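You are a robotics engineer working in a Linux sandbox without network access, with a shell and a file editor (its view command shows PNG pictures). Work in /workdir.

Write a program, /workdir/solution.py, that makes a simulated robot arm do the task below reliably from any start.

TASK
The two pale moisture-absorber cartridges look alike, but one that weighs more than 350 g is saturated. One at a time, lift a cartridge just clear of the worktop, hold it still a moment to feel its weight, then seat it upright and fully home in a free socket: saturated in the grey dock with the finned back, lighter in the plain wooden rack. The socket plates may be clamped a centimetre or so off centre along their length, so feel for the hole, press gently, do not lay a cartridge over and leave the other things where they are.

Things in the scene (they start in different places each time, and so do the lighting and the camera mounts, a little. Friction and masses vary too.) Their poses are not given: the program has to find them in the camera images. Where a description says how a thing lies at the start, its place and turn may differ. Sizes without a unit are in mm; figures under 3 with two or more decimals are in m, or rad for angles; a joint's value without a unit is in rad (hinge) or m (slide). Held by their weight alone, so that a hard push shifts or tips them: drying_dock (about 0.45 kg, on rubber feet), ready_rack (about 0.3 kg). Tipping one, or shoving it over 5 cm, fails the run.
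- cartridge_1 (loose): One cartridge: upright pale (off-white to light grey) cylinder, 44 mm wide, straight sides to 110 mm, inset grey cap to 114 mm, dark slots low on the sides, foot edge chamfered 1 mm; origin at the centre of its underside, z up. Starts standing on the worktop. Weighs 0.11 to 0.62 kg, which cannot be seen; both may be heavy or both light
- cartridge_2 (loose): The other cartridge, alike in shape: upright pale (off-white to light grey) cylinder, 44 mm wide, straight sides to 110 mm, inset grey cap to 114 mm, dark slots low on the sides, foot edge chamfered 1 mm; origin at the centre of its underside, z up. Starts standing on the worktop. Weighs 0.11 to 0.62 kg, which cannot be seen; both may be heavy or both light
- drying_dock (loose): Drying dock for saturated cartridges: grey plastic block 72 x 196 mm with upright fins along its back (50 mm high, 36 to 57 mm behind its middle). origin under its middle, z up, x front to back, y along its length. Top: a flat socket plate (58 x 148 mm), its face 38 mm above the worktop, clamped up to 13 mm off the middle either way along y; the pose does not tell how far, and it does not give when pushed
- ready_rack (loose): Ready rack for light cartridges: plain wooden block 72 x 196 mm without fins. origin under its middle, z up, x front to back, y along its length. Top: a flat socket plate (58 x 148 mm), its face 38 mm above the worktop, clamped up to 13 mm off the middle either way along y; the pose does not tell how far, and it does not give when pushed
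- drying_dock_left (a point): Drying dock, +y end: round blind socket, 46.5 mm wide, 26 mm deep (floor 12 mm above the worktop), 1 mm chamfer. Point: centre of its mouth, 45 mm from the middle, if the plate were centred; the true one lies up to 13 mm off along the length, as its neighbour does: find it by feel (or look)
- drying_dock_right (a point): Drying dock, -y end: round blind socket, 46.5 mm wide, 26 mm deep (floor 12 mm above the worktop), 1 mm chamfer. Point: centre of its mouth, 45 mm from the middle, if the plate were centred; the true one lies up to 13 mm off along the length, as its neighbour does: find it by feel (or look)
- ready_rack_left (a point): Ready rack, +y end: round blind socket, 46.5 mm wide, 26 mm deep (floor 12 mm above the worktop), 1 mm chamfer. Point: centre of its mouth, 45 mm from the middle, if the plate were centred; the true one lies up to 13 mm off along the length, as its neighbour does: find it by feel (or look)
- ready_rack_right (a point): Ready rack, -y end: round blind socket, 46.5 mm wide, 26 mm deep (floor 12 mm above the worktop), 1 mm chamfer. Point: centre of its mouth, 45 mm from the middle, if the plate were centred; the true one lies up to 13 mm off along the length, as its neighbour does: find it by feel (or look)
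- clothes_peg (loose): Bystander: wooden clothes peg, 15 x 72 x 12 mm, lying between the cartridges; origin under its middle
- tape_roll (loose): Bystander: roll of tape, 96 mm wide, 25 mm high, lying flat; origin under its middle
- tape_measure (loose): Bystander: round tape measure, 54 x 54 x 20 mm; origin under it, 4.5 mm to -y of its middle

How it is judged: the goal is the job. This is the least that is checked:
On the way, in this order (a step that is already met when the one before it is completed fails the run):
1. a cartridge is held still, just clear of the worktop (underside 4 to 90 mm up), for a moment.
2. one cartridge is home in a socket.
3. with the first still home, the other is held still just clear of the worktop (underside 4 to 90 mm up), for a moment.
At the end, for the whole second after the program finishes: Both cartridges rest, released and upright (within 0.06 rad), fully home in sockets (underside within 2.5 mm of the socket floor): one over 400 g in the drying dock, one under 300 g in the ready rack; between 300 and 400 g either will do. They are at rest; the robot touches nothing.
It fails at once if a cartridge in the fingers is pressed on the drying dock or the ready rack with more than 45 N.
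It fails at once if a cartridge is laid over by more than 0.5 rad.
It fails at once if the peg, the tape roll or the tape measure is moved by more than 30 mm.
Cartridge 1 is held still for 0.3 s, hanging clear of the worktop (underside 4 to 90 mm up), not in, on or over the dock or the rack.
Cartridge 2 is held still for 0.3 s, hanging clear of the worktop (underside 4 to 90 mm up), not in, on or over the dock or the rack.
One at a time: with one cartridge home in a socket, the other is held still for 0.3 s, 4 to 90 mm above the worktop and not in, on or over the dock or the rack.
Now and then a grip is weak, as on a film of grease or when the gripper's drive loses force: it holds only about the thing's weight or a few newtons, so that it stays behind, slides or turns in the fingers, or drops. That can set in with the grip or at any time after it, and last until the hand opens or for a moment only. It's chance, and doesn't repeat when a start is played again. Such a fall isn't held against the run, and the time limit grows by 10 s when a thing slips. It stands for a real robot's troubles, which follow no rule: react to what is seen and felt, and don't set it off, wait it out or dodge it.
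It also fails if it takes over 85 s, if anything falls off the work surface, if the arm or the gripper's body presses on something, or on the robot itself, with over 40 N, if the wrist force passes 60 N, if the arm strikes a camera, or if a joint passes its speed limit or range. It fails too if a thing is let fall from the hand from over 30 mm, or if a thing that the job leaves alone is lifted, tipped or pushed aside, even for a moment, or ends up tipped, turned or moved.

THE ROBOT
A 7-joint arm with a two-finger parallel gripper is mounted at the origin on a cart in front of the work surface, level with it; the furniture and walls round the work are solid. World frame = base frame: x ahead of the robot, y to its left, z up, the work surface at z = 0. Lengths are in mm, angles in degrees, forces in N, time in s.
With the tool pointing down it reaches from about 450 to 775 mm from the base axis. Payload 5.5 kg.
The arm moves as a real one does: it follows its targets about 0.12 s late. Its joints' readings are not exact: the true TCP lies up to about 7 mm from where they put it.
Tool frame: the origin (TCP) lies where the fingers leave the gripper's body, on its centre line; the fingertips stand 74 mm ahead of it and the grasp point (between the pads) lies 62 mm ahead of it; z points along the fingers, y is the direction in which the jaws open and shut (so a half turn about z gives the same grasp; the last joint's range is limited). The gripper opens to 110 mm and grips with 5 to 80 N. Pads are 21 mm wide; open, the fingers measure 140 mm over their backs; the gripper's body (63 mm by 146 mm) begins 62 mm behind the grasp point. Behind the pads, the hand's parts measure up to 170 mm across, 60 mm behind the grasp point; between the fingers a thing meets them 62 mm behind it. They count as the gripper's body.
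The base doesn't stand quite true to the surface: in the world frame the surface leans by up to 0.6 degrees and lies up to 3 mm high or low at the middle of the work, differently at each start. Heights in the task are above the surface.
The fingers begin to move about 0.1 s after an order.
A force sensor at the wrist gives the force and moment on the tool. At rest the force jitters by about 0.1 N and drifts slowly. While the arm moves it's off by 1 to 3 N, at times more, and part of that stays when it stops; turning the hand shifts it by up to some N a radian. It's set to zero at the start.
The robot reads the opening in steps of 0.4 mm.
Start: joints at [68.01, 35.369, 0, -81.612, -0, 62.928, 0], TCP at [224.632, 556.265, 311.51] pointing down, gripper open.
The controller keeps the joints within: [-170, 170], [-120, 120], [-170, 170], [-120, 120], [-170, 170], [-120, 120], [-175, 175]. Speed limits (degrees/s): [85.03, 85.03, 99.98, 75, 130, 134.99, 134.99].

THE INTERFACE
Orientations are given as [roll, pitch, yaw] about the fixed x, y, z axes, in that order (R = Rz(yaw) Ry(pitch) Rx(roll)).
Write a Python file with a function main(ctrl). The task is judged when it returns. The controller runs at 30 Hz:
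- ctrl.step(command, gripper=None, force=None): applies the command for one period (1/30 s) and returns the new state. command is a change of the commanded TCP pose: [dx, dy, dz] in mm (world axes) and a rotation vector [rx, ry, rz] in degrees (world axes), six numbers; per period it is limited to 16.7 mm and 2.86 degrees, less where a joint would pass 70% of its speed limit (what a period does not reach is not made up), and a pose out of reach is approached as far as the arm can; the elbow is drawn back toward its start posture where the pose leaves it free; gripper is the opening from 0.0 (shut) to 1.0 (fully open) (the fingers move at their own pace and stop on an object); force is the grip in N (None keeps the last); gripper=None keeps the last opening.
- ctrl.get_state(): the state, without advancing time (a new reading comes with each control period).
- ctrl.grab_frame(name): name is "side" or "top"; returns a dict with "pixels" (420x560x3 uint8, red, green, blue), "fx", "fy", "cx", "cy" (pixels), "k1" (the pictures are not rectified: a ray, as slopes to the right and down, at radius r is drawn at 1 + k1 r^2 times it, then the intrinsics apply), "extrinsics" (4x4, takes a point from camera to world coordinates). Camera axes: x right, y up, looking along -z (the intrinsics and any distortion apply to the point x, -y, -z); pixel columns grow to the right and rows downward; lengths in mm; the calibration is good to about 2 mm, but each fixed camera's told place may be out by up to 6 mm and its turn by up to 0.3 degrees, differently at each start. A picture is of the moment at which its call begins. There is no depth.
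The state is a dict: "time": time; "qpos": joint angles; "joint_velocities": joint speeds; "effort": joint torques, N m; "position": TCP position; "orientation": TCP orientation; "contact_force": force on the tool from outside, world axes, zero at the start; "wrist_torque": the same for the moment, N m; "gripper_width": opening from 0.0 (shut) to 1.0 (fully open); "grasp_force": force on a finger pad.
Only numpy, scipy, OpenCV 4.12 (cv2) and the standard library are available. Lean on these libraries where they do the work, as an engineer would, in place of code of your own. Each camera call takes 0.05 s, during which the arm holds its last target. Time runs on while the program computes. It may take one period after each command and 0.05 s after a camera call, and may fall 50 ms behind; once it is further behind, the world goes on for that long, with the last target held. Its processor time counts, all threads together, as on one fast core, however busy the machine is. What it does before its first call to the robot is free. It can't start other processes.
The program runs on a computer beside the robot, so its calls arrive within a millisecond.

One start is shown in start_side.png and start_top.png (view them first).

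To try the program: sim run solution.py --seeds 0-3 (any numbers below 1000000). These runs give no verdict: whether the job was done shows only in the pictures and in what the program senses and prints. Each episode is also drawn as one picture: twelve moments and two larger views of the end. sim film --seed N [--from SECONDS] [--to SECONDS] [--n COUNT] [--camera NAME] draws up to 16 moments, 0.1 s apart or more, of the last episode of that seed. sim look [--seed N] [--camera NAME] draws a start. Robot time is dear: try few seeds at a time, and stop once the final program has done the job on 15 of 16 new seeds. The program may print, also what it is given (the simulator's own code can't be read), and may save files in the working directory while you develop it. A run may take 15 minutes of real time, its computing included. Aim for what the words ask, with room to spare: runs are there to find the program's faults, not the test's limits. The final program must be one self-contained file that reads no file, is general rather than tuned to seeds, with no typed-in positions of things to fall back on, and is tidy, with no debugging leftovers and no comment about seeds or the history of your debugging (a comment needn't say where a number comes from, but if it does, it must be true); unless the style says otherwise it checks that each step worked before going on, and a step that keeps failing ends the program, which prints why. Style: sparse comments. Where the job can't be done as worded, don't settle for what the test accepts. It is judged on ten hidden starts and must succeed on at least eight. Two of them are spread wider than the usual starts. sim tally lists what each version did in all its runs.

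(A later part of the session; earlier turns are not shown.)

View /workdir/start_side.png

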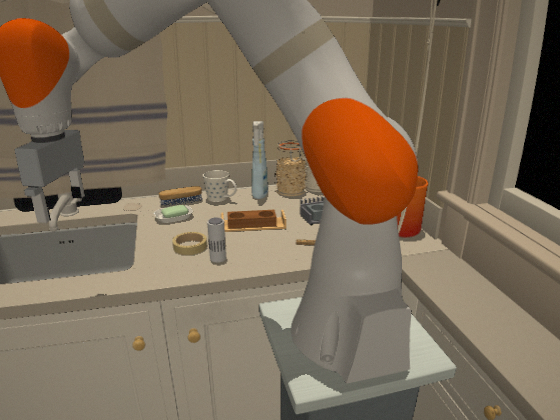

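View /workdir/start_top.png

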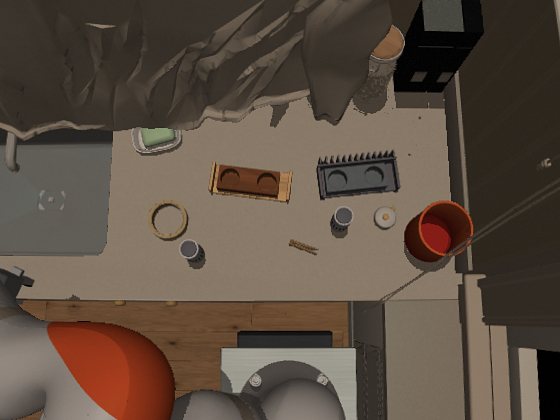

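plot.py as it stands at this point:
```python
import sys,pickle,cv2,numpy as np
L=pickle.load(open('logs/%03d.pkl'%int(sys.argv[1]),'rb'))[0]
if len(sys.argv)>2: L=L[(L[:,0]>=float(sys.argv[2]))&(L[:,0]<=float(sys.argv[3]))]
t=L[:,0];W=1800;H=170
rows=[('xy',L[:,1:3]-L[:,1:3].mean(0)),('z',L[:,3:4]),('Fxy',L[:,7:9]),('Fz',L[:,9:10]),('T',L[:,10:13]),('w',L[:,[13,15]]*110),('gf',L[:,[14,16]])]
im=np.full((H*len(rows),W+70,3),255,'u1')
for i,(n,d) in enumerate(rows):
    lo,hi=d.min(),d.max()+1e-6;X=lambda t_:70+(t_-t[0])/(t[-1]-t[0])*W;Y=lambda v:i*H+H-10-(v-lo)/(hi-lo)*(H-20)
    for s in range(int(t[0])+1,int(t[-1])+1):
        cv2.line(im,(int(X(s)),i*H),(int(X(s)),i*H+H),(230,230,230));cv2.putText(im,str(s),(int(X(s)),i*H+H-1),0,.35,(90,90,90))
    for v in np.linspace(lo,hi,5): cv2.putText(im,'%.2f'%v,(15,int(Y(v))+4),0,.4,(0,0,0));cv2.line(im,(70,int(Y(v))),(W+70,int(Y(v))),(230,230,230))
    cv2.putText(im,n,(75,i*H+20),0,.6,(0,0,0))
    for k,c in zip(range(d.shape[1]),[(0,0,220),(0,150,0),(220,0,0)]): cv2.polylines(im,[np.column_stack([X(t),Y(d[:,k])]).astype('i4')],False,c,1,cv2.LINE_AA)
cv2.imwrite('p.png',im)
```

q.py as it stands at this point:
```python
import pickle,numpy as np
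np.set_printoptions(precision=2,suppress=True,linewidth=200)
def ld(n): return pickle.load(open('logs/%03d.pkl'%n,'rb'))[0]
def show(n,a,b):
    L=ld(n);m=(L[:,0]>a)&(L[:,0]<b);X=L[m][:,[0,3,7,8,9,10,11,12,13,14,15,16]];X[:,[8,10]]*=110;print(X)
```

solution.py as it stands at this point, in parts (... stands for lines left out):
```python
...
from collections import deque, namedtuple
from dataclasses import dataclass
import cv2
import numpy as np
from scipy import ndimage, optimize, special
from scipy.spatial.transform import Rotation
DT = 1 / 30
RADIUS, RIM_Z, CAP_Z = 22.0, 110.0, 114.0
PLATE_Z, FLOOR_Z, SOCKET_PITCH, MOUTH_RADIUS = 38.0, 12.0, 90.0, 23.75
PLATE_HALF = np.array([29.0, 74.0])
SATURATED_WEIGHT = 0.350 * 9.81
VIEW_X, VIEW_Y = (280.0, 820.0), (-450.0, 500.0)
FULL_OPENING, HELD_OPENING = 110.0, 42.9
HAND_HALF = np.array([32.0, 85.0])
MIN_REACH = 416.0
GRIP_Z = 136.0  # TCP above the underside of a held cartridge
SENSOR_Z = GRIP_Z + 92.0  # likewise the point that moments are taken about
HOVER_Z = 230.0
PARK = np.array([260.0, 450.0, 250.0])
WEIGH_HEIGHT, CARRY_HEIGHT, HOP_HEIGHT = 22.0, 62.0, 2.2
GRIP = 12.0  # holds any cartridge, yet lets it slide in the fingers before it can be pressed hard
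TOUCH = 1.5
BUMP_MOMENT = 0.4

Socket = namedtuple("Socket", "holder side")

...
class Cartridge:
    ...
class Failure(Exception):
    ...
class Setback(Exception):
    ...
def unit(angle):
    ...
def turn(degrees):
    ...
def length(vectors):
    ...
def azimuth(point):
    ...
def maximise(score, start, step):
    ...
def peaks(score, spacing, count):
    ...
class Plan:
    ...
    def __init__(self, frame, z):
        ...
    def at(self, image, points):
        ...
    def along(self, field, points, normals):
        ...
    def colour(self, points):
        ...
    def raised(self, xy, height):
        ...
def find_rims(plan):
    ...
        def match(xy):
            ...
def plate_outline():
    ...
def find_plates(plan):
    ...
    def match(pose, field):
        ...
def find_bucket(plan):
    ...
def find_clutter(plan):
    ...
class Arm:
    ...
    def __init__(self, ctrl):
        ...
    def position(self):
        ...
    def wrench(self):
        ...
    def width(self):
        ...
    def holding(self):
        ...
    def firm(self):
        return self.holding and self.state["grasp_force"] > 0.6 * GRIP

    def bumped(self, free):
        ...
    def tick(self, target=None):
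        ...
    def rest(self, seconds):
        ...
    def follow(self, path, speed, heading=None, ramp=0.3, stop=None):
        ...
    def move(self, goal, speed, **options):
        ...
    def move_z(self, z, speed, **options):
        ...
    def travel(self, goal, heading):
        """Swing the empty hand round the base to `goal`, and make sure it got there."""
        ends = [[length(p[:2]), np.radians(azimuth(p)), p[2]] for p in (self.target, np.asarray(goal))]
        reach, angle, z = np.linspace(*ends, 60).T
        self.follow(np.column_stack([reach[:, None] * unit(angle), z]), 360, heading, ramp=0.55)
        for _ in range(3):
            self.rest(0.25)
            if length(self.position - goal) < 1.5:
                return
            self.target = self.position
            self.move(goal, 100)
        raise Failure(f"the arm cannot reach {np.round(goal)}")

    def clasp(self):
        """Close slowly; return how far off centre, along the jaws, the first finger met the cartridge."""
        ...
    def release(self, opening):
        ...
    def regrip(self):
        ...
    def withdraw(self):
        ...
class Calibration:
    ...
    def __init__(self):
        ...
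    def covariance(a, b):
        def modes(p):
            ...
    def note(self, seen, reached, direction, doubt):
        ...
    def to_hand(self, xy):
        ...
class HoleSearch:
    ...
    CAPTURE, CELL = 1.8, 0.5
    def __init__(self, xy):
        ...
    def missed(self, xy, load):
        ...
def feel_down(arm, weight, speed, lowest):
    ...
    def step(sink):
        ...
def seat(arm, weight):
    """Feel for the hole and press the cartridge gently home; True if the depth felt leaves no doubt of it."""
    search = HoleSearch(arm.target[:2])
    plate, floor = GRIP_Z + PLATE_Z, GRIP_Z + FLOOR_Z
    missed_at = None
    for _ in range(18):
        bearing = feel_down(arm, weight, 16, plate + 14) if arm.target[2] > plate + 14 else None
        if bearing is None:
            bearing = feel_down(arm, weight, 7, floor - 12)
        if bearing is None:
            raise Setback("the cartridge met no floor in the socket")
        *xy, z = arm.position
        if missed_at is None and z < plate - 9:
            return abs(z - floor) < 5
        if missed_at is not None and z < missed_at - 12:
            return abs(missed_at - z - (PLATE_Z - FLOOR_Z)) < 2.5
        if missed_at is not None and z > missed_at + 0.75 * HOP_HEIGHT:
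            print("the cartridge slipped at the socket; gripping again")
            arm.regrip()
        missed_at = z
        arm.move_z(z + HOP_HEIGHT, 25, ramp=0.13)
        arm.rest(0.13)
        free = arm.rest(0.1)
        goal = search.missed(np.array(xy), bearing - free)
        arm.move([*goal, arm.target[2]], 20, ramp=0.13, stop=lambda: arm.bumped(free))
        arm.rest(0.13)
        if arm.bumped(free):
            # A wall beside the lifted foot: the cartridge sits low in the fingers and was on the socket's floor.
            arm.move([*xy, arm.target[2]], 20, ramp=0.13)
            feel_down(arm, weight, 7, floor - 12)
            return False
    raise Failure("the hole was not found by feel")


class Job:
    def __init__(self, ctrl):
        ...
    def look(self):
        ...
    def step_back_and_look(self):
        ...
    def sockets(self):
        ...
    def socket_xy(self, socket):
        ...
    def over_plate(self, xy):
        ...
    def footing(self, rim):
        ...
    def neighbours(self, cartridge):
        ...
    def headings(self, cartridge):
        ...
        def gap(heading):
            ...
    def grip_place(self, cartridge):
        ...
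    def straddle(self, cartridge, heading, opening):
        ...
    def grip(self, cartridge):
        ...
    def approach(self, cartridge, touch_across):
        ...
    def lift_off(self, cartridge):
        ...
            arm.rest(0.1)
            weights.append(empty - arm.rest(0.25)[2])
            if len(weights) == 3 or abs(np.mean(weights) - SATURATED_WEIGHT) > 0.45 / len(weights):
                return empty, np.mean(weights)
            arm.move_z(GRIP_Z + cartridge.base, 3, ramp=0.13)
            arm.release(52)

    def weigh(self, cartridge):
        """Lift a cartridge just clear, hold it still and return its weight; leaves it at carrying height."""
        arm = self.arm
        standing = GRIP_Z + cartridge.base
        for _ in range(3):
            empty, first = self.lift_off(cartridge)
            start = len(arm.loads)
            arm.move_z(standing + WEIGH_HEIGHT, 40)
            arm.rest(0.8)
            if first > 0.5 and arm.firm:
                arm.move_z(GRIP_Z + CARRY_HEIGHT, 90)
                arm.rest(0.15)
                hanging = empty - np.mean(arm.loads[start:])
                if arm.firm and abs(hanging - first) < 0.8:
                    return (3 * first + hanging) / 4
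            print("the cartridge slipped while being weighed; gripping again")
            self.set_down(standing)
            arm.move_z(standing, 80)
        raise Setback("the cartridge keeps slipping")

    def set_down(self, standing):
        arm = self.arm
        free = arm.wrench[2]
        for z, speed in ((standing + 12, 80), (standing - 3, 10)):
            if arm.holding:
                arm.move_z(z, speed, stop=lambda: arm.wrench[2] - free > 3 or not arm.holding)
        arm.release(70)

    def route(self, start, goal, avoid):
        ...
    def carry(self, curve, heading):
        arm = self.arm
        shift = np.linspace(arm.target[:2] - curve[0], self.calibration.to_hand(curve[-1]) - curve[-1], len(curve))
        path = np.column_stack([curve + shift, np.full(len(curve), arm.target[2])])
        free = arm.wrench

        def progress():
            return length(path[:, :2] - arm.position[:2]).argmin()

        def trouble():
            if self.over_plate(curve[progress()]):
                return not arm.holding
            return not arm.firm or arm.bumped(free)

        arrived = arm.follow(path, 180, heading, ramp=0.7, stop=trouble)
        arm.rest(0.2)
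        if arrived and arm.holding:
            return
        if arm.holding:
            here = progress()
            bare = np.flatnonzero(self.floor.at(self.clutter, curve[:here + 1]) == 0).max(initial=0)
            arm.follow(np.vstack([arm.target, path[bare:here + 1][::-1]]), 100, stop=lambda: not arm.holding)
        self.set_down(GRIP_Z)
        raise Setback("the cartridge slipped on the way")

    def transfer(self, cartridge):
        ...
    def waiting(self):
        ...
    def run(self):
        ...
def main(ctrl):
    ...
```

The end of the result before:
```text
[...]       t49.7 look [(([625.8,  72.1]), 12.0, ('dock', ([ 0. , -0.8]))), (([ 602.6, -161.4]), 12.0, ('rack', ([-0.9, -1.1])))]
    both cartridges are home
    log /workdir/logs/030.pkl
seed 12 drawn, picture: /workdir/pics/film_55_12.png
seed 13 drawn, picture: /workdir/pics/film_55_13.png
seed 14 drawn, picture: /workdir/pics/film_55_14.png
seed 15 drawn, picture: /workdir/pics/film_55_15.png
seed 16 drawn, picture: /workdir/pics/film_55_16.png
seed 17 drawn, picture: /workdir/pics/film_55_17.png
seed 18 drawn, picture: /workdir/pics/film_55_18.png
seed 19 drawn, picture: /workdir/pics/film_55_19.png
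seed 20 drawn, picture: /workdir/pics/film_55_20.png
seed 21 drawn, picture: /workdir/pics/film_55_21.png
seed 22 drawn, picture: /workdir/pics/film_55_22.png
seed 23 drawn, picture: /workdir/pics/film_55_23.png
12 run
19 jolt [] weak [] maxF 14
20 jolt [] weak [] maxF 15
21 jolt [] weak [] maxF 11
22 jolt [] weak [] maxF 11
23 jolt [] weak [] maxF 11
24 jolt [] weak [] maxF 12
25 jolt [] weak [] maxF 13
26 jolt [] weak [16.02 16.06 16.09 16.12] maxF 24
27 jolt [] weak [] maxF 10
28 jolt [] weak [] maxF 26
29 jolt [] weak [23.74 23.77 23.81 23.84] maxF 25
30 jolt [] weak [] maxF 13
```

```bash
cd /workdir; python3 plot.py 26 37 44.5; cp p.png p1.png; python3 plot.py 29 15 32; cp p.png p2.png;  python3 plot.py 26 14.5 24; sim film --seed 17 --from 40 --to 44 --n 12 --camera side
```

View /workdir/p1.png

View /workdir/p2.png

View /workdir/p.png

```text
picture: /workdir/pics/part_1_17.png
```

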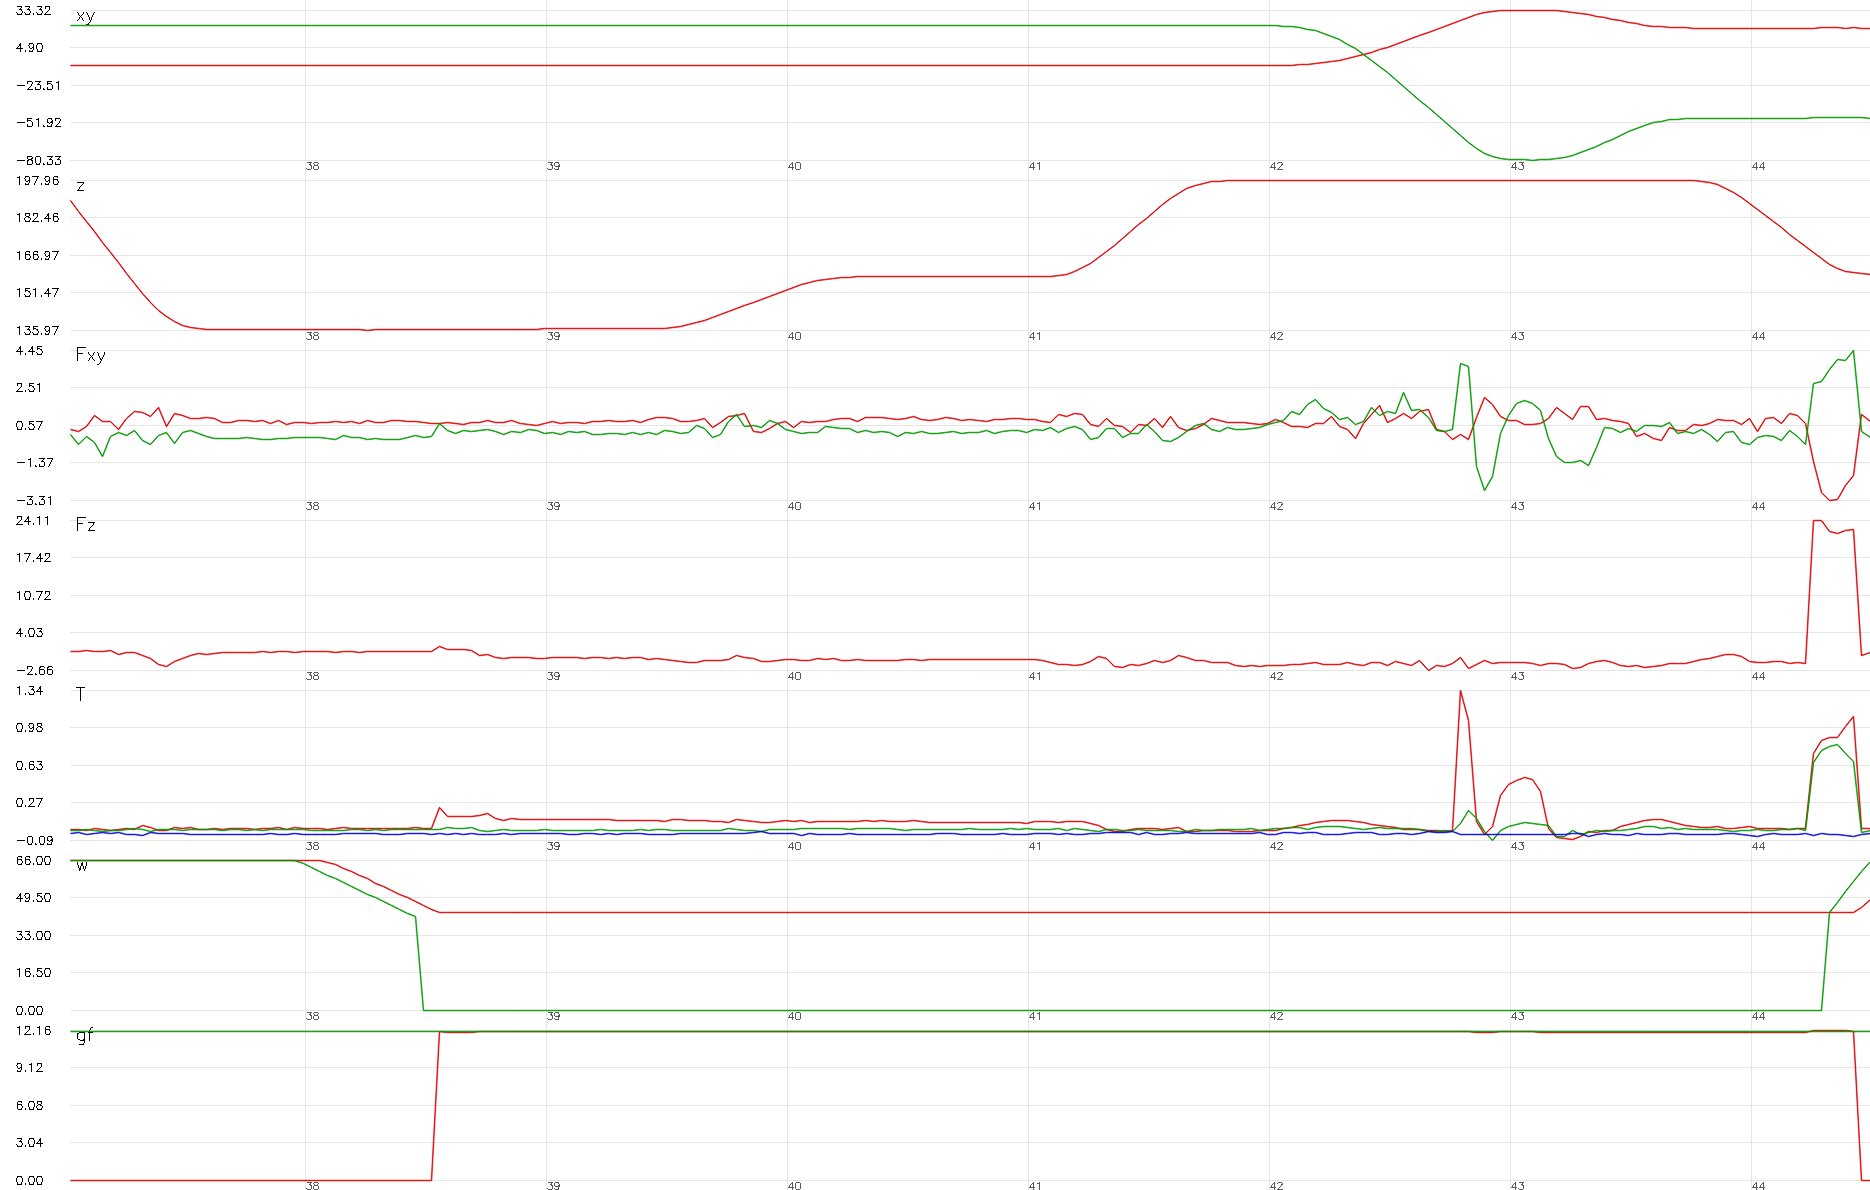

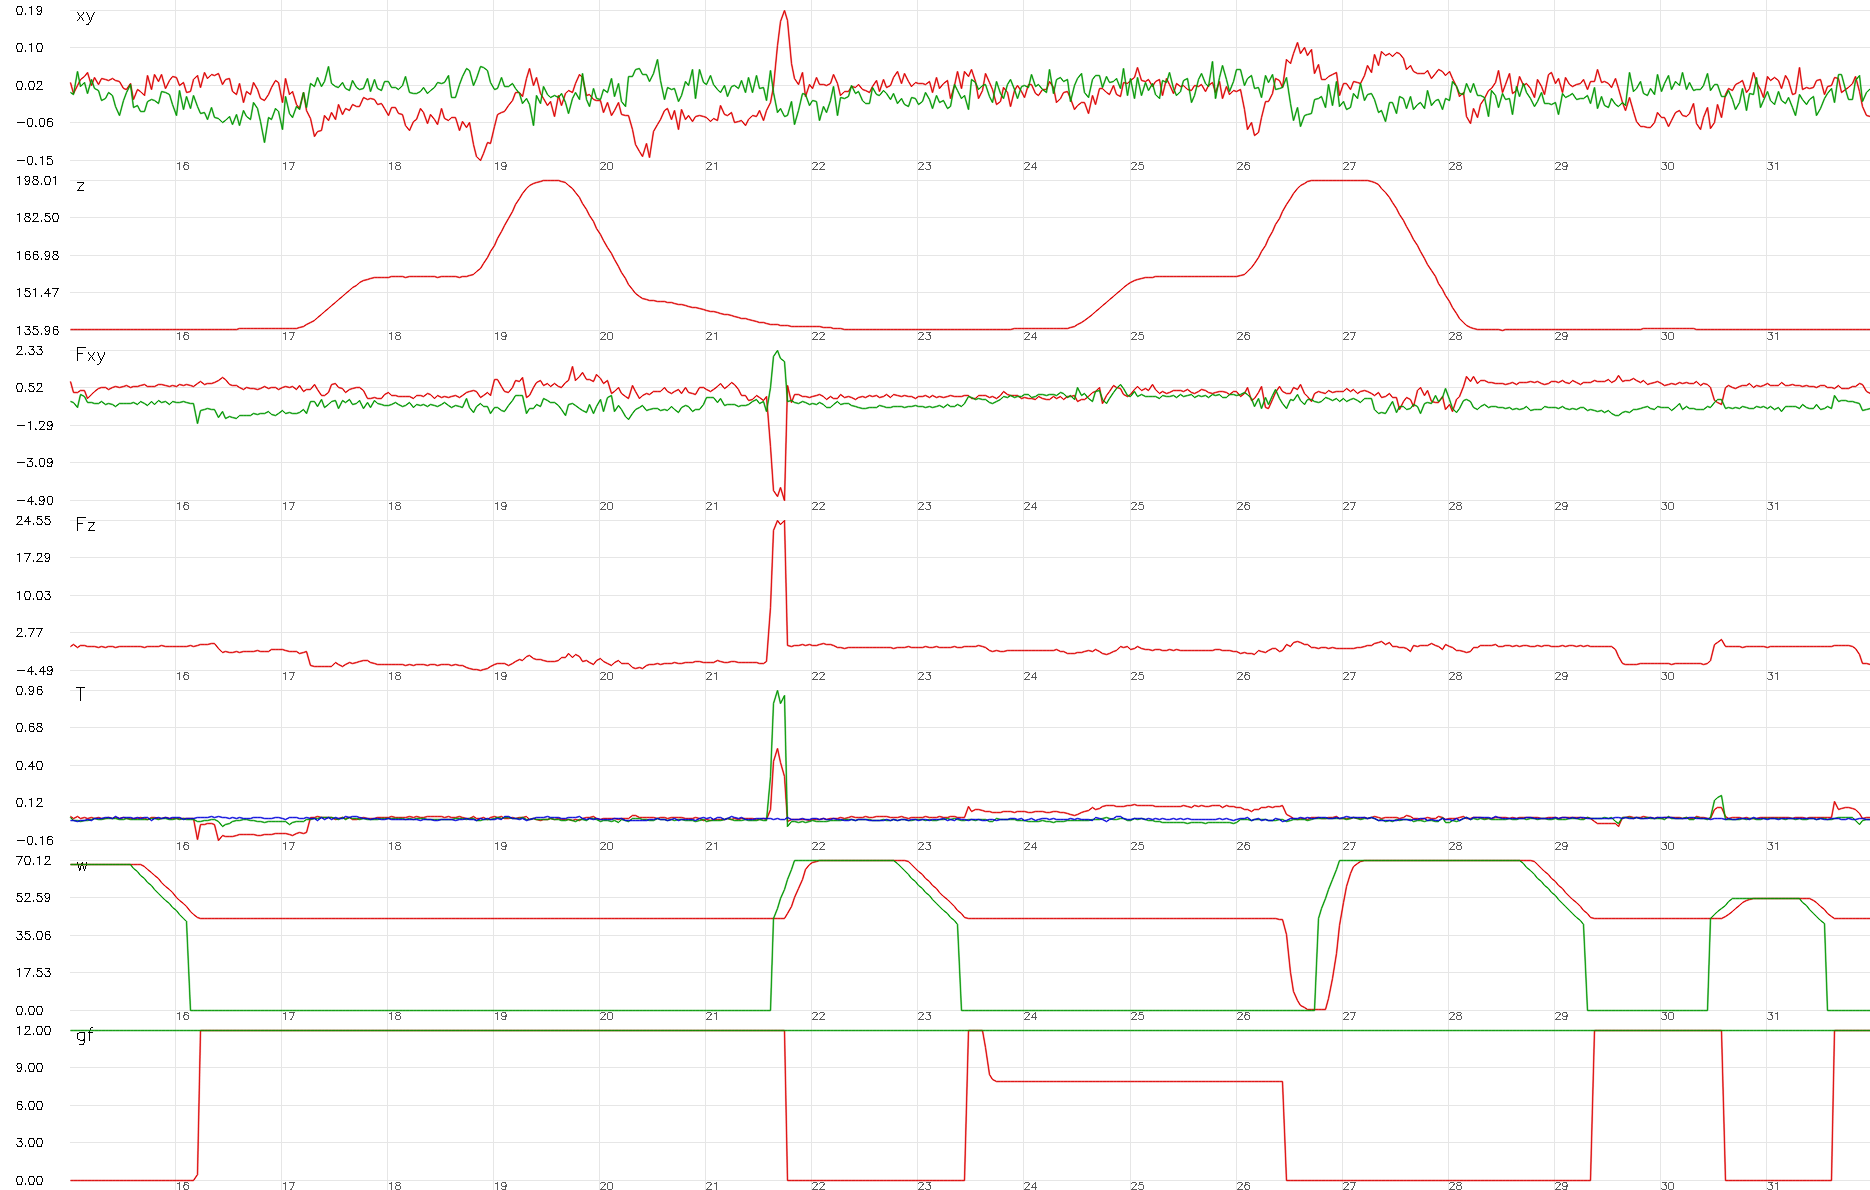

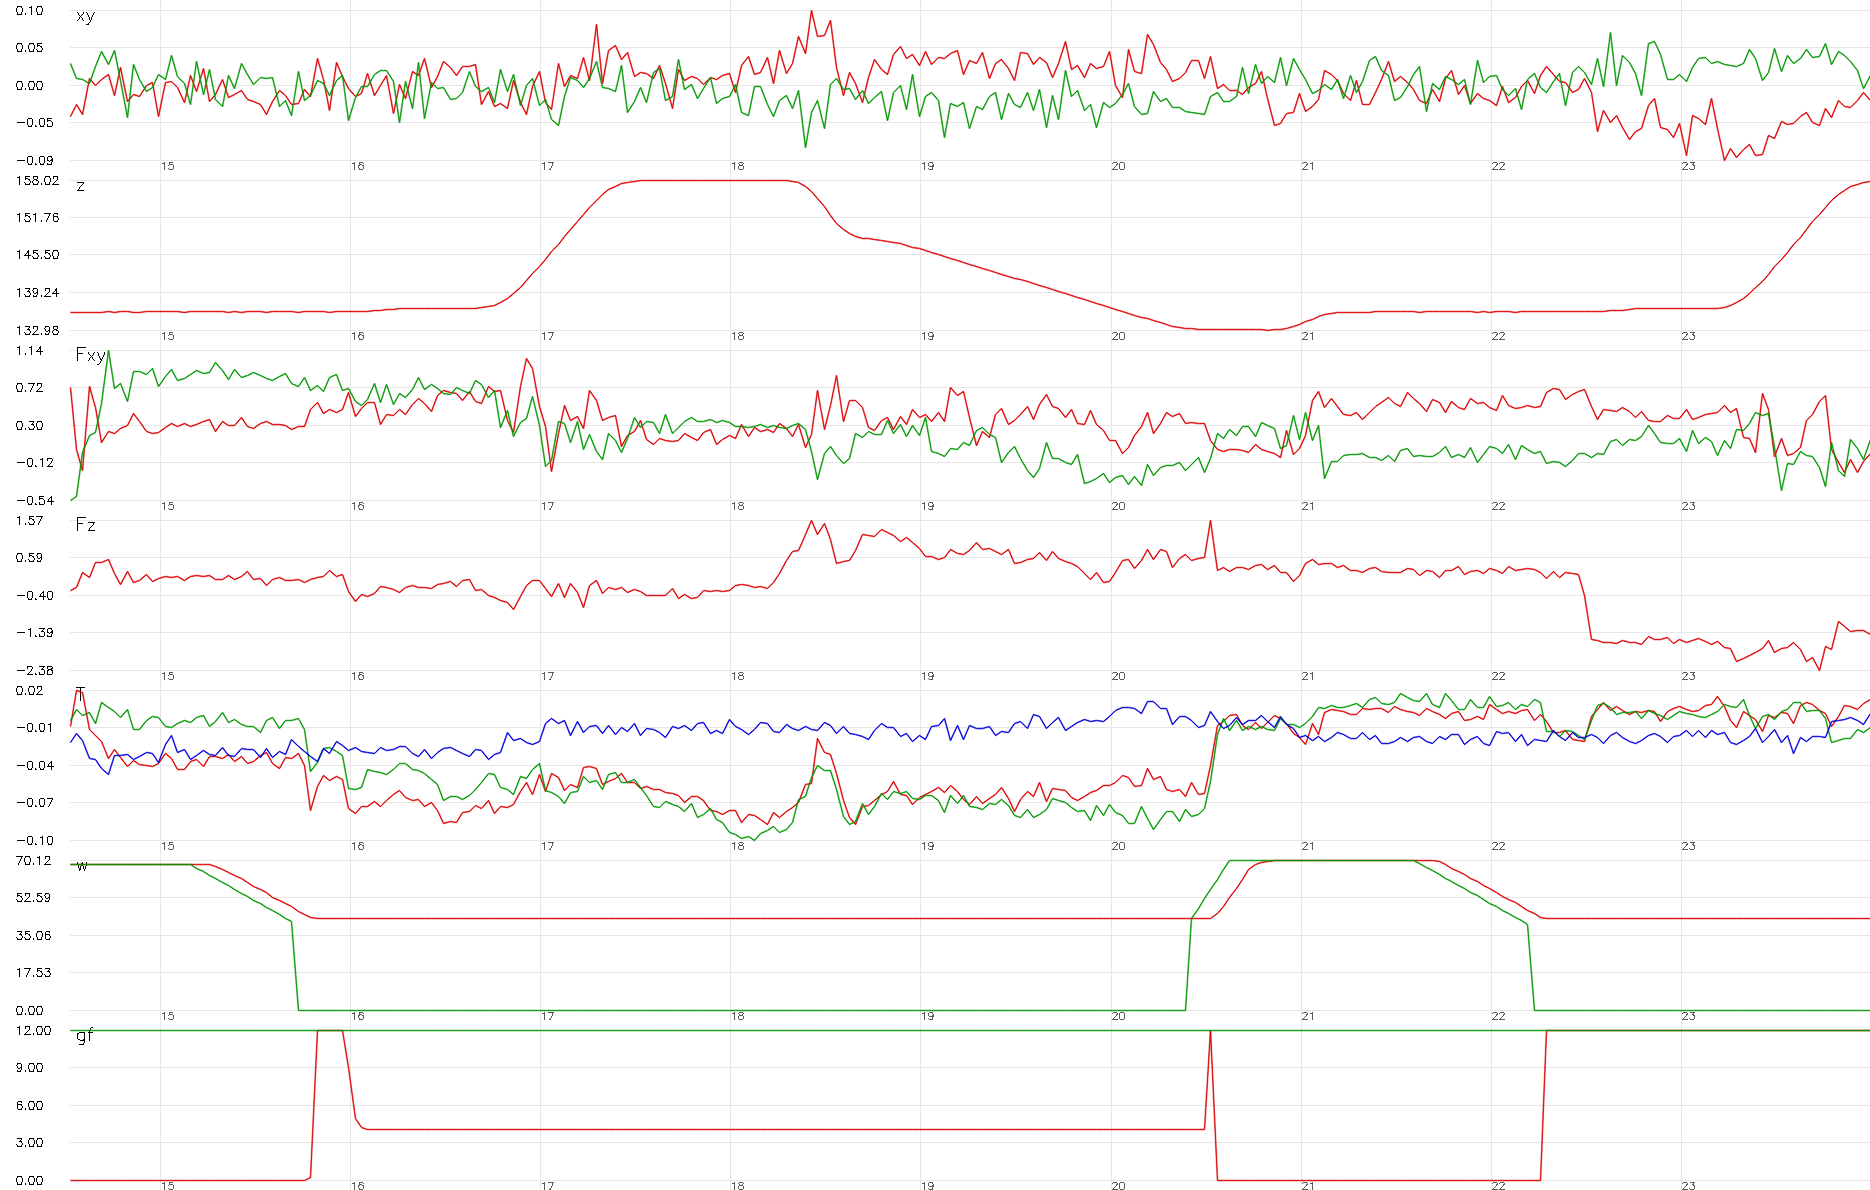

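```bash
cd /workdir; python3 -c "
from q import *
lim=np.array([85,85,100,75,130,135,135])
for n in (21,22,30,17):
  L=ld(n);v=abs(np.diff(L[:,23:30],axis=0))/np.diff(L[:,0])[:,None]/lim;m=v.max(1)>.62;print(n,L[1:][m][[0,-1],0],v[m].argmax(1),L[1:][m][0,1:4],L[1:][m][0,14])
"
python3 - <<'E'
s=open('/workdir/solution.py').read()
a=s.index('    def weigh(self');b=s.index('    def set_down(self')
s=s[:a]+'''    def hangs_clear(self):
        """Hold still, then give a little: a cartridge that stayed behind would push back."""
        arm = self.arm
        arm.rest(0.3)
        still = arm.rest(0.4)[2]
        arm.move_z(arm.target[2] - 0.4, 3, ramp=0.13)
        arm.rest(0.1)
        return arm.rest(0.17)[2] - still < 0.7 and arm.firm

    def weigh(self, cartridge):
        """Lift a cartridge just clear, hold it still and return its weight; leaves it at carrying height."""
        arm = self.arm
        standing = GRIP_Z + cartridge.base
        for _ in range(4):
            empty, first = self.lift_off(cartridge)
            start = len(arm.loads)
            for z, speed, test in ((standing + WEIGH_HEIGHT, 40, self.hangs_clear),
                                   (GRIP_Z + CARRY_HEIGHT, 90, lambda: arm.rest(0.5) is not None and arm.firm)):
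                pass
            print("the cartridge slipped while being weighed; gripping again")
            self.set_down(standing)
            arm.move_z(standing, 80)
        raise Setback("the cartridge keeps slipping")

'''+s[b:]
s=s.replace('''            for z, speed, test in ((standing + WEIGH_HEIGHT, 40, self.hangs_clear),
                                   (GRIP_Z + CARRY_HEIGHT, 90, lambda: arm.rest(0.5) is not None and arm.firm)):
                pass
''','''
            def hanging():
                return empty - np.mean(arm.loads[start:])

            if first > 0.6 and arm.firm:
                arm.move_z(standing + WEIGH_HEIGHT, 40)
                if self.hangs_clear() and abs(hanging() - first) < 1.2:
                    arm.move_z(GRIP_Z + CARRY_HEIGHT, 100)
                    arm.rest(0.5)
                    if arm.firm and abs(hanging() - first) < 0.8:
                        return (3 * first + hanging()) / 4
''')
s=s.replace('''        for z, speed in ((standing + 12, 80), (standing - 3, 10)):
            if arm.holding:
''','''        for z, speed in ((standing + 12, 80), (standing, 10)):
            if arm.holding and z < arm.target[2]:
''')
s=s.replace("> 0.6 * GRIP","> 0.85 * GRIP").replace("22.0, 62.0, 2.2","18.0, 76.0, 2.2")
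s=s.replace('''360, heading, ramp=0.55)
        for _ in range(3):
            self.rest(0.25)
            if length(self.position - goal) < 1.5:
                return
''','''360, heading, ramp=0.55)
        self.settle()

    def settle(self):
        """Come to rest on the target, making up what the controller's speed limits left out."""
        goal = self.target
        for _ in range(3):
            self.rest(0.3)
            if length(self.position - goal) < 1.0:
                return
''').replace('''round the base to `goal`, and make sure it got there."""''','''round the base to `goal`."""''')
s=s.replace('''        arrived = arm.follow(path, 180, heading, ramp=0.7, stop=trouble)
        arm.rest(0.2)
        if arrived and arm.holding:
            return
''','''        if arm.follow(path, 180, heading, ramp=0.7, stop=trouble):
            arm.settle()
            return
        arm.rest(0.2)
''')
s=s.replace("feel_down(arm, weight, 16, plate + 14)","feel_down(arm, weight, 22, plate + 14)")
open('/workdir/solution.py','w').write(s)
E
sed -n '/^class Arm/,$p' solution.py
```

```text
21 [29.81 30.14] [3 3 3 3 3 3 3 3 3 3 3] [579.6  112.26 229.99] 0.0
22 [30.73 31.1 ] [3 3 3 3 3 3 3 3 3 3 3 3] [612.35  43.59 229.96] 0.0
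30 [30.13 30.2 ] [3 3 3] [580.01 104.22 229.98] 0.0
17 [32.49 32.59] [3 3 3 3] [565.1   84.79 230.01] 0.0
class Arm:
    """Smooth moves of the commanded pose, tool pointing down."""

    def __init__(self, ctrl):
        self.ctrl = ctrl
        self.state = ctrl.get_state()
        self.target = np.array(self.state["position"], float)
        self.heading = self.state["orientation"][2] % 360 - 180
        self.rotation = Rotation.from_euler("xyz", self.state["orientation"], degrees=True)
        self.opening = FULL_OPENING
        self.loads = []

    @property
    def position(self):
        return np.array(self.state["position"], float)

    @property
    def wrench(self):
        return np.concatenate([self.state["contact_force"], self.state["wrist_torque"]])

    @property
    def width(self):
        return self.state["gripper_width"] * FULL_OPENING

    @property
    def holding(self):
        return abs(self.width - HELD_OPENING) < 3

    @property
    def firm(self):
        return self.holding and self.state["grasp_force"] > 0.85 * GRIP

    def bumped(self, free):
        return length((self.wrench - free)[3:5]) > BUMP_MOMENT

    def tick(self, target=None):
        target = self.target if target is None else np.array(target, float)
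        rotation = Rotation.from_euler("xyz", [180, 0, self.heading + 180], degrees=True)
        command = np.concatenate([target - self.target, (rotation * self.rotation.inv()).as_rotvec(degrees=True)])
        self.state = self.ctrl.step(command, gripper=self.opening / FULL_OPENING, force=GRIP)
        self.target, self.rotation = target, rotation
        self.loads.append(self.wrench[2])

    def rest(self, seconds):
        """Hold still and return the mean wrench."""
        readings = []
        for _ in range(round(seconds / DT)):
            self.tick()
            readings.append(self.wrench)
        return np.mean(readings, 0)

    def follow(self, path, speed, heading=None, ramp=0.3, stop=None):
        """Run along the points of `path`; False if `stop` ended the move early."""
        distance = np.concatenate([[0], np.cumsum(length(np.diff(path, axis=0)))])
        first = self.heading
        swing = 0.0 if heading is None else heading - first
        wrist = max(abs(swing), abs(swing - azimuth(path[-1]) + azimuth(path[0])))
        seconds = max(distance[-1] / speed, wrist / 80)
        pace = np.convolve(np.ones(int(seconds / DT) + 1), np.hanning(round(ramp / DT) + 2)[1:-1])
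        for share in np.cumsum(pace) / pace.sum():
            self.heading = first + share * swing
            self.tick([np.interp(share * distance[-1], distance, axis) for axis in path.T])
            if stop and stop():
                return False
        return True

    def move(self, goal, speed, **options):
        return self.follow(np.array([self.target, goal], float), speed, **options)

    def move_z(self, z, speed, **options):
        return self.move([*self.target[:2], z], speed, **options)

    def travel(self, goal, heading):
        """Swing the empty hand round the base to `goal`."""
        ends = [[length(p[:2]), np.radians(azimuth(p)), p[2]] for p in (self.target, np.asarray(goal))]
        reach, angle, z = np.linspace(*ends, 60).T
        self.follow(np.column_stack([reach[:, None] * unit(angle), z]), 360, heading, ramp=0.55)
        self.settle()

    def settle(self):
        """Come to rest on the target, making up what the controller's speed limits left out."""
        goal = self.target
        for _ in range(3):
            self.rest(0.3)
            if length(self.position - goal) < 1.0:
                return
            self.target = self.position
            self.move(goal, 100)
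        raise Failure(f"the arm cannot reach {np.round(goal)}")

    def clasp(self):
        """Close slowly; return how far off centre, along the jaws, the first finger met the cartridge."""
        across = unit(np.radians(self.heading))
        moments, shift = deque([self.wrench[3:5] @ across], maxlen=3), None
        for opening in [*np.arange(self.opening, HELD_OPENING - 3, -50 * DT), *np.zeros(6)]:
            self.opening = opening
            self.tick()
            moment = self.wrench[3:5] @ across
            if shift is None and self.state["grasp_force"] > 0.06:
                shift = np.sign(moment - np.mean(moments)) * (self.width - HELD_OPENING) / 2
            moments.append(moment)
        if shift is None or not self.holding:
            self.release(80)
            raise Setback("the jaws did not close on the cartridge")
        return shift * unit(np.radians(self.heading + 90))

    def release(self, opening):
        for self.opening in np.linspace(HELD_OPENING, opening, 7):
            self.tick()
        self.rest(0.15)

    def regrip(self):
        for self.opening, seconds in ((HELD_OPENING + 6, 0.13), (0.0, 0.3)):
            self.rest(seconds)

    def withdraw(self):
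        if self.target[2] < HOVER_Z:
            self.move_z(HOVER_Z, 250)


class Calibration:
    """Gaussian-process estimate of what to add to a place seen by the camera to bring the hand there."""

    def __init__(self):
        self.notes = []

    @staticmethod
    def covariance(a, b):
        def modes(p):
            return np.column_stack([6 * np.eye(2), 0.007 * turn(90) @ p, 0.004 * p, 3.5 * p / length(p)])

        return modes(a) @ modes(b).T + 1.5 * np.exp(-length(a - b) ** 2 / (2 * 200**2)) * np.eye(2)

    def note(self, seen, reached, direction, doubt):
        self.notes.append((np.array(seen), direction, direction @ (reached - seen), doubt))

    def to_hand(self, xy):
        if not self.notes:
            return np.array(xy)
        places, directions, values, doubts = zip(*self.notes)
        pairs = list(zip(places, directions))
        among = np.array([[u @ self.covariance(a, b) @ v for b, v in pairs] for a, u in pairs])
        towards = np.column_stack([self.covariance(xy, b) @ v for b, v in pairs])
        return xy + towards @ np.linalg.solve(among + np.diag(np.square(doubts)), values)


class HoleSearch:
    """Belief about where the socket is, narrowed by each touch that misses it."""

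    CAPTURE, CELL = 1.8, 0.5

    def __init__(self, xy):
        offsets = self.CELL * np.moveaxis(np.mgrid[-32:33, -32:33], 0, -1)
        self.grid = xy + offsets
        self.belief = (1 + (length(offsets) / 2.5) ** 2) ** -1.75

    def missed(self, xy, load):
        """Note a touch on the plate at xy and return the best place to try next."""
        away = xy - self.grid
        distance = length(away) + 1e-6
        self.belief *= special.expit((distance - self.CAPTURE) / 0.2) + 0.02
        if load[2] > 3:
            # The foot bears on the plate on the side that faces away from the hole.
            bearing = (1000 * np.array([-load[4], load[3]]) - SENSOR_Z * load[:2]) / load[2]
            misfit = length(bearing - 13 * away / distance[..., None])
            self.belief *= np.exp(-0.5 * (misfit / 9) ** 2) + 0.03
        disc = self.CELL * np.hypot(*np.mgrid[-4:5, -4:5]) <= self.CAPTURE
        chance = ndimage.convolve(self.belief, disc.astype(float), mode="constant") * (distance > 2)
        return self.grid[np.unravel_index(chance.argmax(), chance.shape)]


def feel_down(arm, weight, speed, lowest):
    """Sink, giving way sideways, until the cartridge bears on something; returns that wrench, or None at `lowest`."""
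    free = arm.rest(0.1)
    touch = min(TOUCH, 0.9 * weight)

    def step(sink):
        if not arm.holding:
            raise Setback("the cartridge left the fingers")
        load = arm.wrench - free
        push = length(load[:2]) + 1e-6
        give = np.clip(0.03 * (push - 0.4), 0, 0.12) if length(load[3:5]) > 0.08 else 0.0
        arm.tick(arm.target + [*(give * load[:2] / push), -sink])
        return arm.wrench

    while arm.target[2] > lowest:
        if step(speed * DT)[2] - free[2] > touch:
            step(-1.2 * speed * DT)
            bearing = np.mean([step(0) for _ in range(8)][-4:], 0)
            if bearing[2] - free[2] > touch:
                return bearing
    return None


def seat(arm, weight):
    """Feel for the hole and press the cartridge gently home; True if the depth felt leaves no doubt of it."""
    search = HoleSearch(arm.target[:2])
    plate, floor = GRIP_Z + PLATE_Z, GRIP_Z + FLOOR_Z
    missed_at = None
    for _ in range(18):
        bearing = feel_down(arm, weight, 22, plate + 14) if arm.target[2] > plate + 14 else None
        if bearing is None:
            bearing = feel_down(arm, weight, 7, floor - 12)
        if bearing is None:
            raise Setback("the cartridge met no floor in the socket")
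        *xy, z = arm.position
        if missed_at is None and z < plate - 9:
            return abs(z - floor) < 5
        if missed_at is not None and z < missed_at - 12:
            return abs(missed_at - z - (PLATE_Z - FLOOR_Z)) < 2.5
        if missed_at is not None and z > missed_at + 0.75 * HOP_HEIGHT:
            print("the cartridge slipped at the socket; gripping again")
            arm.regrip()
        missed_at = z
        arm.move_z(z + HOP_HEIGHT, 25, ramp=0.13)
        arm.rest(0.13)
        free = arm.rest(0.1)
        goal = search.missed(np.array(xy), bearing - free)
        arm.move([*goal, arm.target[2]], 20, ramp=0.13, stop=lambda: arm.bumped(free))
        arm.rest(0.13)
        if arm.bumped(free):
            # A wall beside the lifted foot: the cartridge sits low in the fingers and was on the socket's floor.
            arm.move([*xy, arm.target[2]], 20, ramp=0.13)
            feel_down(arm, weight, 7, floor - 12)
            return False
    raise Failure("the hole was not found by feel")


class Job:
    def __init__(self, ctrl):
        self.ctrl, self.arm = ctrl, Arm(ctrl)
        self.calibration = Calibration()
        self.plates = {}
        self.filled = set()
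        self.bound_for = None
        self.look()
        if len(self.plates) < 2 or len(self.cartridges) < 2:
            raise Failure(f"saw {len(self.cartridges)} cartridge(s) and the holder(s) {sorted(self.plates)}")
        self.bucket = find_bucket(self.plan)

    def look(self):
        frame = self.ctrl.grab_frame("top")
        for holder, pose in find_plates(Plan(frame, PLATE_Z)).items():
            if holder not in self.plates or 2.5 < length(pose - self.plates[holder]) < 40:
                self.plates[holder] = pose
        self.plan = Plan(frame, RIM_Z)
        self.cartridges = [self.footing(xy) for xy in find_rims(self.plan)]
        loose = [c.xy for c in self.cartridges if c.socket is None]
        self.filled = {s for s in self.filled if all(length(xy - self.socket_xy(s)) > 45 for xy in loose)}
        self.filled |= {c.socket for c in self.cartridges if c.socket and c.socket.holder == self.bound_for}
        self.floor = Plan(frame, 0.0)
        self.clutter = find_clutter(self.floor)

    def step_back_and_look(self):
        self.arm.withdraw()
        self.arm.travel(PARK, self.arm.heading)
        self.look()

    def sockets(self):
        return [Socket(holder, side) for holder in self.plates for side in (-1, 1)]

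    def socket_xy(self, socket):
        pose = self.plates[socket.holder]
        return pose[:2] + turn(pose[2]) @ [0, socket.side * SOCKET_PITCH / 2]

    def over_plate(self, xy):
        return any(np.all(abs((xy - p[:2]) @ turn(p[2])) < PLATE_HALF + 4) for p in self.plates.values())

    def footing(self, rim):
        """Work out from its rim whether a cartridge is in a socket, on a plate or on the worktop."""
        seated, perched = self.plan.raised(rim, FLOOR_Z), self.plan.raised(rim, PLATE_Z)
        for socket in self.sockets():
            if length(seated - self.socket_xy(socket)) < (9 if socket in self.filled else 5):
                return Cartridge(seated, FLOOR_Z, socket)
        return Cartridge(perched, PLATE_Z) if self.over_plate(perched) else Cartridge(rim)

    def neighbours(self, cartridge):
        standing = [c.xy for c in self.cartridges if c is not cartridge and c.socket not in self.filled]
        return standing + [self.socket_xy(s) for s in self.filled]

    def headings(self, cartridge):
        """Two headings clear of tall things: one up to a quarter turn from the other, which is nearest 0."""
        ring = RADIUS * unit(np.linspace(0, 2 * np.pi, 16))
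        tall = np.vstack([self.bucket] + [xy + ring for xy in self.neighbours(cartridge)]) - cartridge.xy

        def gap(heading):
            return length(np.maximum(abs(tall @ turn(heading)) - HAND_HALF, 0)).min(initial=20.0)

        main = max(np.arange(-90, 90, 5.0), key=lambda h: gap(h) - 0.01 * abs(h))
        sweeps = []
        for step in (5, -5):
            crossed = main
            while abs(crossed - main) < 90 and abs(crossed + step) <= 110 and gap(crossed + step) >= 15:
                crossed += step
            sweeps.append(crossed)
        return max(sweeps, key=lambda h: abs(h - main) - 0.01 * abs(h - self.arm.heading)), main

    def grip_place(self, cartridge):
        xy = self.calibration.to_hand(cartridge.xy)
        return xy * max(1, MIN_REACH / length(xy))

    def straddle(self, cartridge, heading, opening):
        arm = self.arm
        arm.withdraw()
        arm.opening = opening
        arm.travel([*self.grip_place(cartridge), HOVER_Z + cartridge.base], heading)
        free = arm.wrench
        if not arm.move_z(GRIP_Z + cartridge.base, 130, stop=lambda: length((arm.wrench - free)[:3]) > 9):
            raise Setback("the hand met something on its way down")

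    def grip(self, cartridge):
        """Close on a cartridge; where the fingers meet it ties the camera's view to the hand."""
        cartridge.xy = cartridge.xy - self.arm.clasp()
        jaws = unit(np.radians(self.arm.heading + 90))
        self.calibration.note(cartridge.xy, self.arm.position[:2], jaws, 0.5)

    def approach(self, cartridge, touch_across):
        """Bring the open jaws round a cartridge, if asked after a grip across it, which centres it."""
        arm = self.arm
        crossed, main = self.headings(cartridge)
        opening = 76 if self.calibration.notes else 92
        if not touch_across or abs(crossed - main) < 30:
            self.straddle(cartridge, main, opening if touch_across else 66)
            return
        self.straddle(cartridge, crossed, opening)
        self.grip(cartridge)
        arm.release(opening - 8)
        arm.move([*self.grip_place(cartridge), arm.target[2]], 50, heading=main)

    def lift_off(self, cartridge):
        """Grip and just take the load; returns the empty hand's reading and the weight.

        The sensor's error changes as the arm moves, so this tiny move gives the truest weight.
        """
        arm = self.arm
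        weights = []
        while True:
            arm.rest(0.2)
            empty = arm.rest(0.25)[2]
            self.grip(cartridge)
            arm.move_z(GRIP_Z + cartridge.base + 0.6, 3, ramp=0.13)
            arm.rest(0.1)
            weights.append(empty - arm.rest(0.25)[2])
            if len(weights) == 3 or abs(np.mean(weights) - SATURATED_WEIGHT) > 0.45 / len(weights):
                return empty, np.mean(weights)
            arm.move_z(GRIP_Z + cartridge.base, 3, ramp=0.13)
            arm.release(52)

    def hangs_clear(self):
        """Hold still, then give a little: a cartridge that stayed behind would push back."""
        arm = self.arm
        arm.rest(0.3)
        still = arm.rest(0.4)[2]
        arm.move_z(arm.target[2] - 0.4, 3, ramp=0.13)
        arm.rest(0.1)
        return arm.rest(0.17)[2] - still < 0.7 and arm.firm

    def weigh(self, cartridge):
        """Lift a cartridge just clear, hold it still and return its weight; leaves it at carrying height."""
        arm = self.arm
        standing = GRIP_Z + cartridge.base
        for _ in range(4):
            empty, first = self.lift_off(cartridge)
            start = len(arm.loads)

            def hanging():
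                return empty - np.mean(arm.loads[start:])

            if first > 0.6 and arm.firm:
                arm.move_z(standing + WEIGH_HEIGHT, 40)
                if self.hangs_clear() and abs(hanging() - first) < 1.2:
                    arm.move_z(GRIP_Z + CARRY_HEIGHT, 100)
                    arm.rest(0.5)
                    if arm.firm and abs(hanging() - first) < 0.8:
                        return (3 * first + hanging()) / 4
            print("the cartridge slipped while being weighed; gripping again")
            self.set_down(standing)
            arm.move_z(standing, 80)
        raise Setback("the cartridge keeps slipping")

    def set_down(self, standing):
        arm = self.arm
        free = arm.wrench[2]
        for z, speed in ((standing + 12, 80), (standing, 10)):
            if arm.holding and z < arm.target[2]:
                arm.move_z(z, speed, stop=lambda: arm.wrench[2] - free > 3 or not arm.holding)
        arm.release(70)

    def route(self, start, goal, avoid):
        """The cheapest smooth curve: short, in reach, clear of `avoid`, mostly over bare worktop."""
        bends = (start + goal) / 2 + np.mgrid[-240:241:20, -240:241:20].reshape(2, -1).T
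        t = np.linspace(0, 1, 60)[:, None]
        curves = (1 - t) ** 2 * start + 2 * t * (1 - t) * bends[:, None] + t**2 * goal
        too_near, too_far = MIN_REACH + 12 - length(curves), curves[..., 0] - max(start[0], goal[0]) - 10
        toll = 1 + 2.0 * self.floor.at(self.clutter, curves) + 5 * np.maximum(0, np.maximum(too_near, too_far))
        for xy in avoid:
            toll += 0.2 * np.maximum(0, 85 - length(curves - xy)) ** 2
        costs = (toll[:, 1:] * length(np.diff(curves, axis=1))).sum(1)
        return costs.min(), curves[costs.argmin()]

    def carry(self, curve, heading):
        arm = self.arm
        shift = np.linspace(arm.target[:2] - curve[0], self.calibration.to_hand(curve[-1]) - curve[-1], len(curve))
        path = np.column_stack([curve + shift, np.full(len(curve), arm.target[2])])
        free = arm.wrench

        def progress():
            return length(path[:, :2] - arm.position[:2]).argmin()

        def trouble():
            if self.over_plate(curve[progress()]):
                return not arm.holding
            return not arm.firm or arm.bumped(free)

        if arm.follow(path, 180, heading, ramp=0.7, stop=trouble):
            arm.settle()
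            return
        arm.rest(0.2)
        if arm.holding:
            here = progress()
            bare = np.flatnonzero(self.floor.at(self.clutter, curve[:here + 1]) == 0).max(initial=0)
            arm.follow(np.vstack([arm.target, path[bare:here + 1][::-1]]), 100, stop=lambda: not arm.holding)
        self.set_down(GRIP_Z)
        raise Setback("the cartridge slipped on the way")

    def transfer(self, cartridge):
        arm = self.arm
        weight = self.weigh(cartridge)
        self.bound_for = holder = "dock" if weight > SATURATED_WEIGHT else "rack"
        print(f"cartridge weighs {weight / 9.81 * 1000:.0f} g: to the {holder}")
        routes = {s: self.route(cartridge.xy, self.socket_xy(s), self.neighbours(cartridge))
                  for s in self.sockets() if s.holder == holder and s not in self.filled}
        socket = min(routes, key=lambda s: routes[s][0])
        self.carry(routes[socket][1], self.plates[holder][2])
        try:
            plain = seat(arm, weight)
        except Setback as setback:
            print(f"over the socket: {setback}")
            plain = False
        reached = arm.position[:2]
        arm.release(58)
        if plain:
            cartridge.socket = socket
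            self.filled.add(socket)
            for direction in np.eye(2):
                self.calibration.note(self.socket_xy(socket), reached, direction, 1.0)
            if len(self.filled) < 2:
                return
        self.step_back_and_look()
        if len(self.waiting()) + len(self.filled) < 2 and not plain:
            print("the camera cannot see the cartridge; taking it to be in the socket, unconfirmed")
            self.filled.add(socket)

    def waiting(self):
        return [c for c in self.cartridges if c.socket not in self.filled]

    def run(self):
        # Touching both cartridges both ways before the first is moved calibrates the camera across the worktop.
        untouched = 2
        for _ in range(7):
            if len(self.filled) == 2 and not self.waiting():
                return
            if not self.waiting():
                raise Failure("a cartridge is neither home nor to be seen upright")
            side = 1 if untouched == 2 else -1
            cartridge = max(self.waiting(), key=lambda c: (c.base, side * c.xy[1]))
            try:
                self.approach(cartridge, touch_across=untouched > 0 or cartridge.base == PLATE_Z)
                if untouched == 2:
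                    self.grip(cartridge)
                    self.arm.release(66)
                    untouched = 1
                else:
                    untouched = 0
                    self.transfer(cartridge)
            except Setback as setback:
                print(f"setback: {setback}")
                self.step_back_and_look()
        raise Failure("too many setbacks")


def main(ctrl):
    try:
        Job(ctrl).run()
        print("both cartridges are home")
    except Failure as failure:
        print(f"stopped: {failure}")
```

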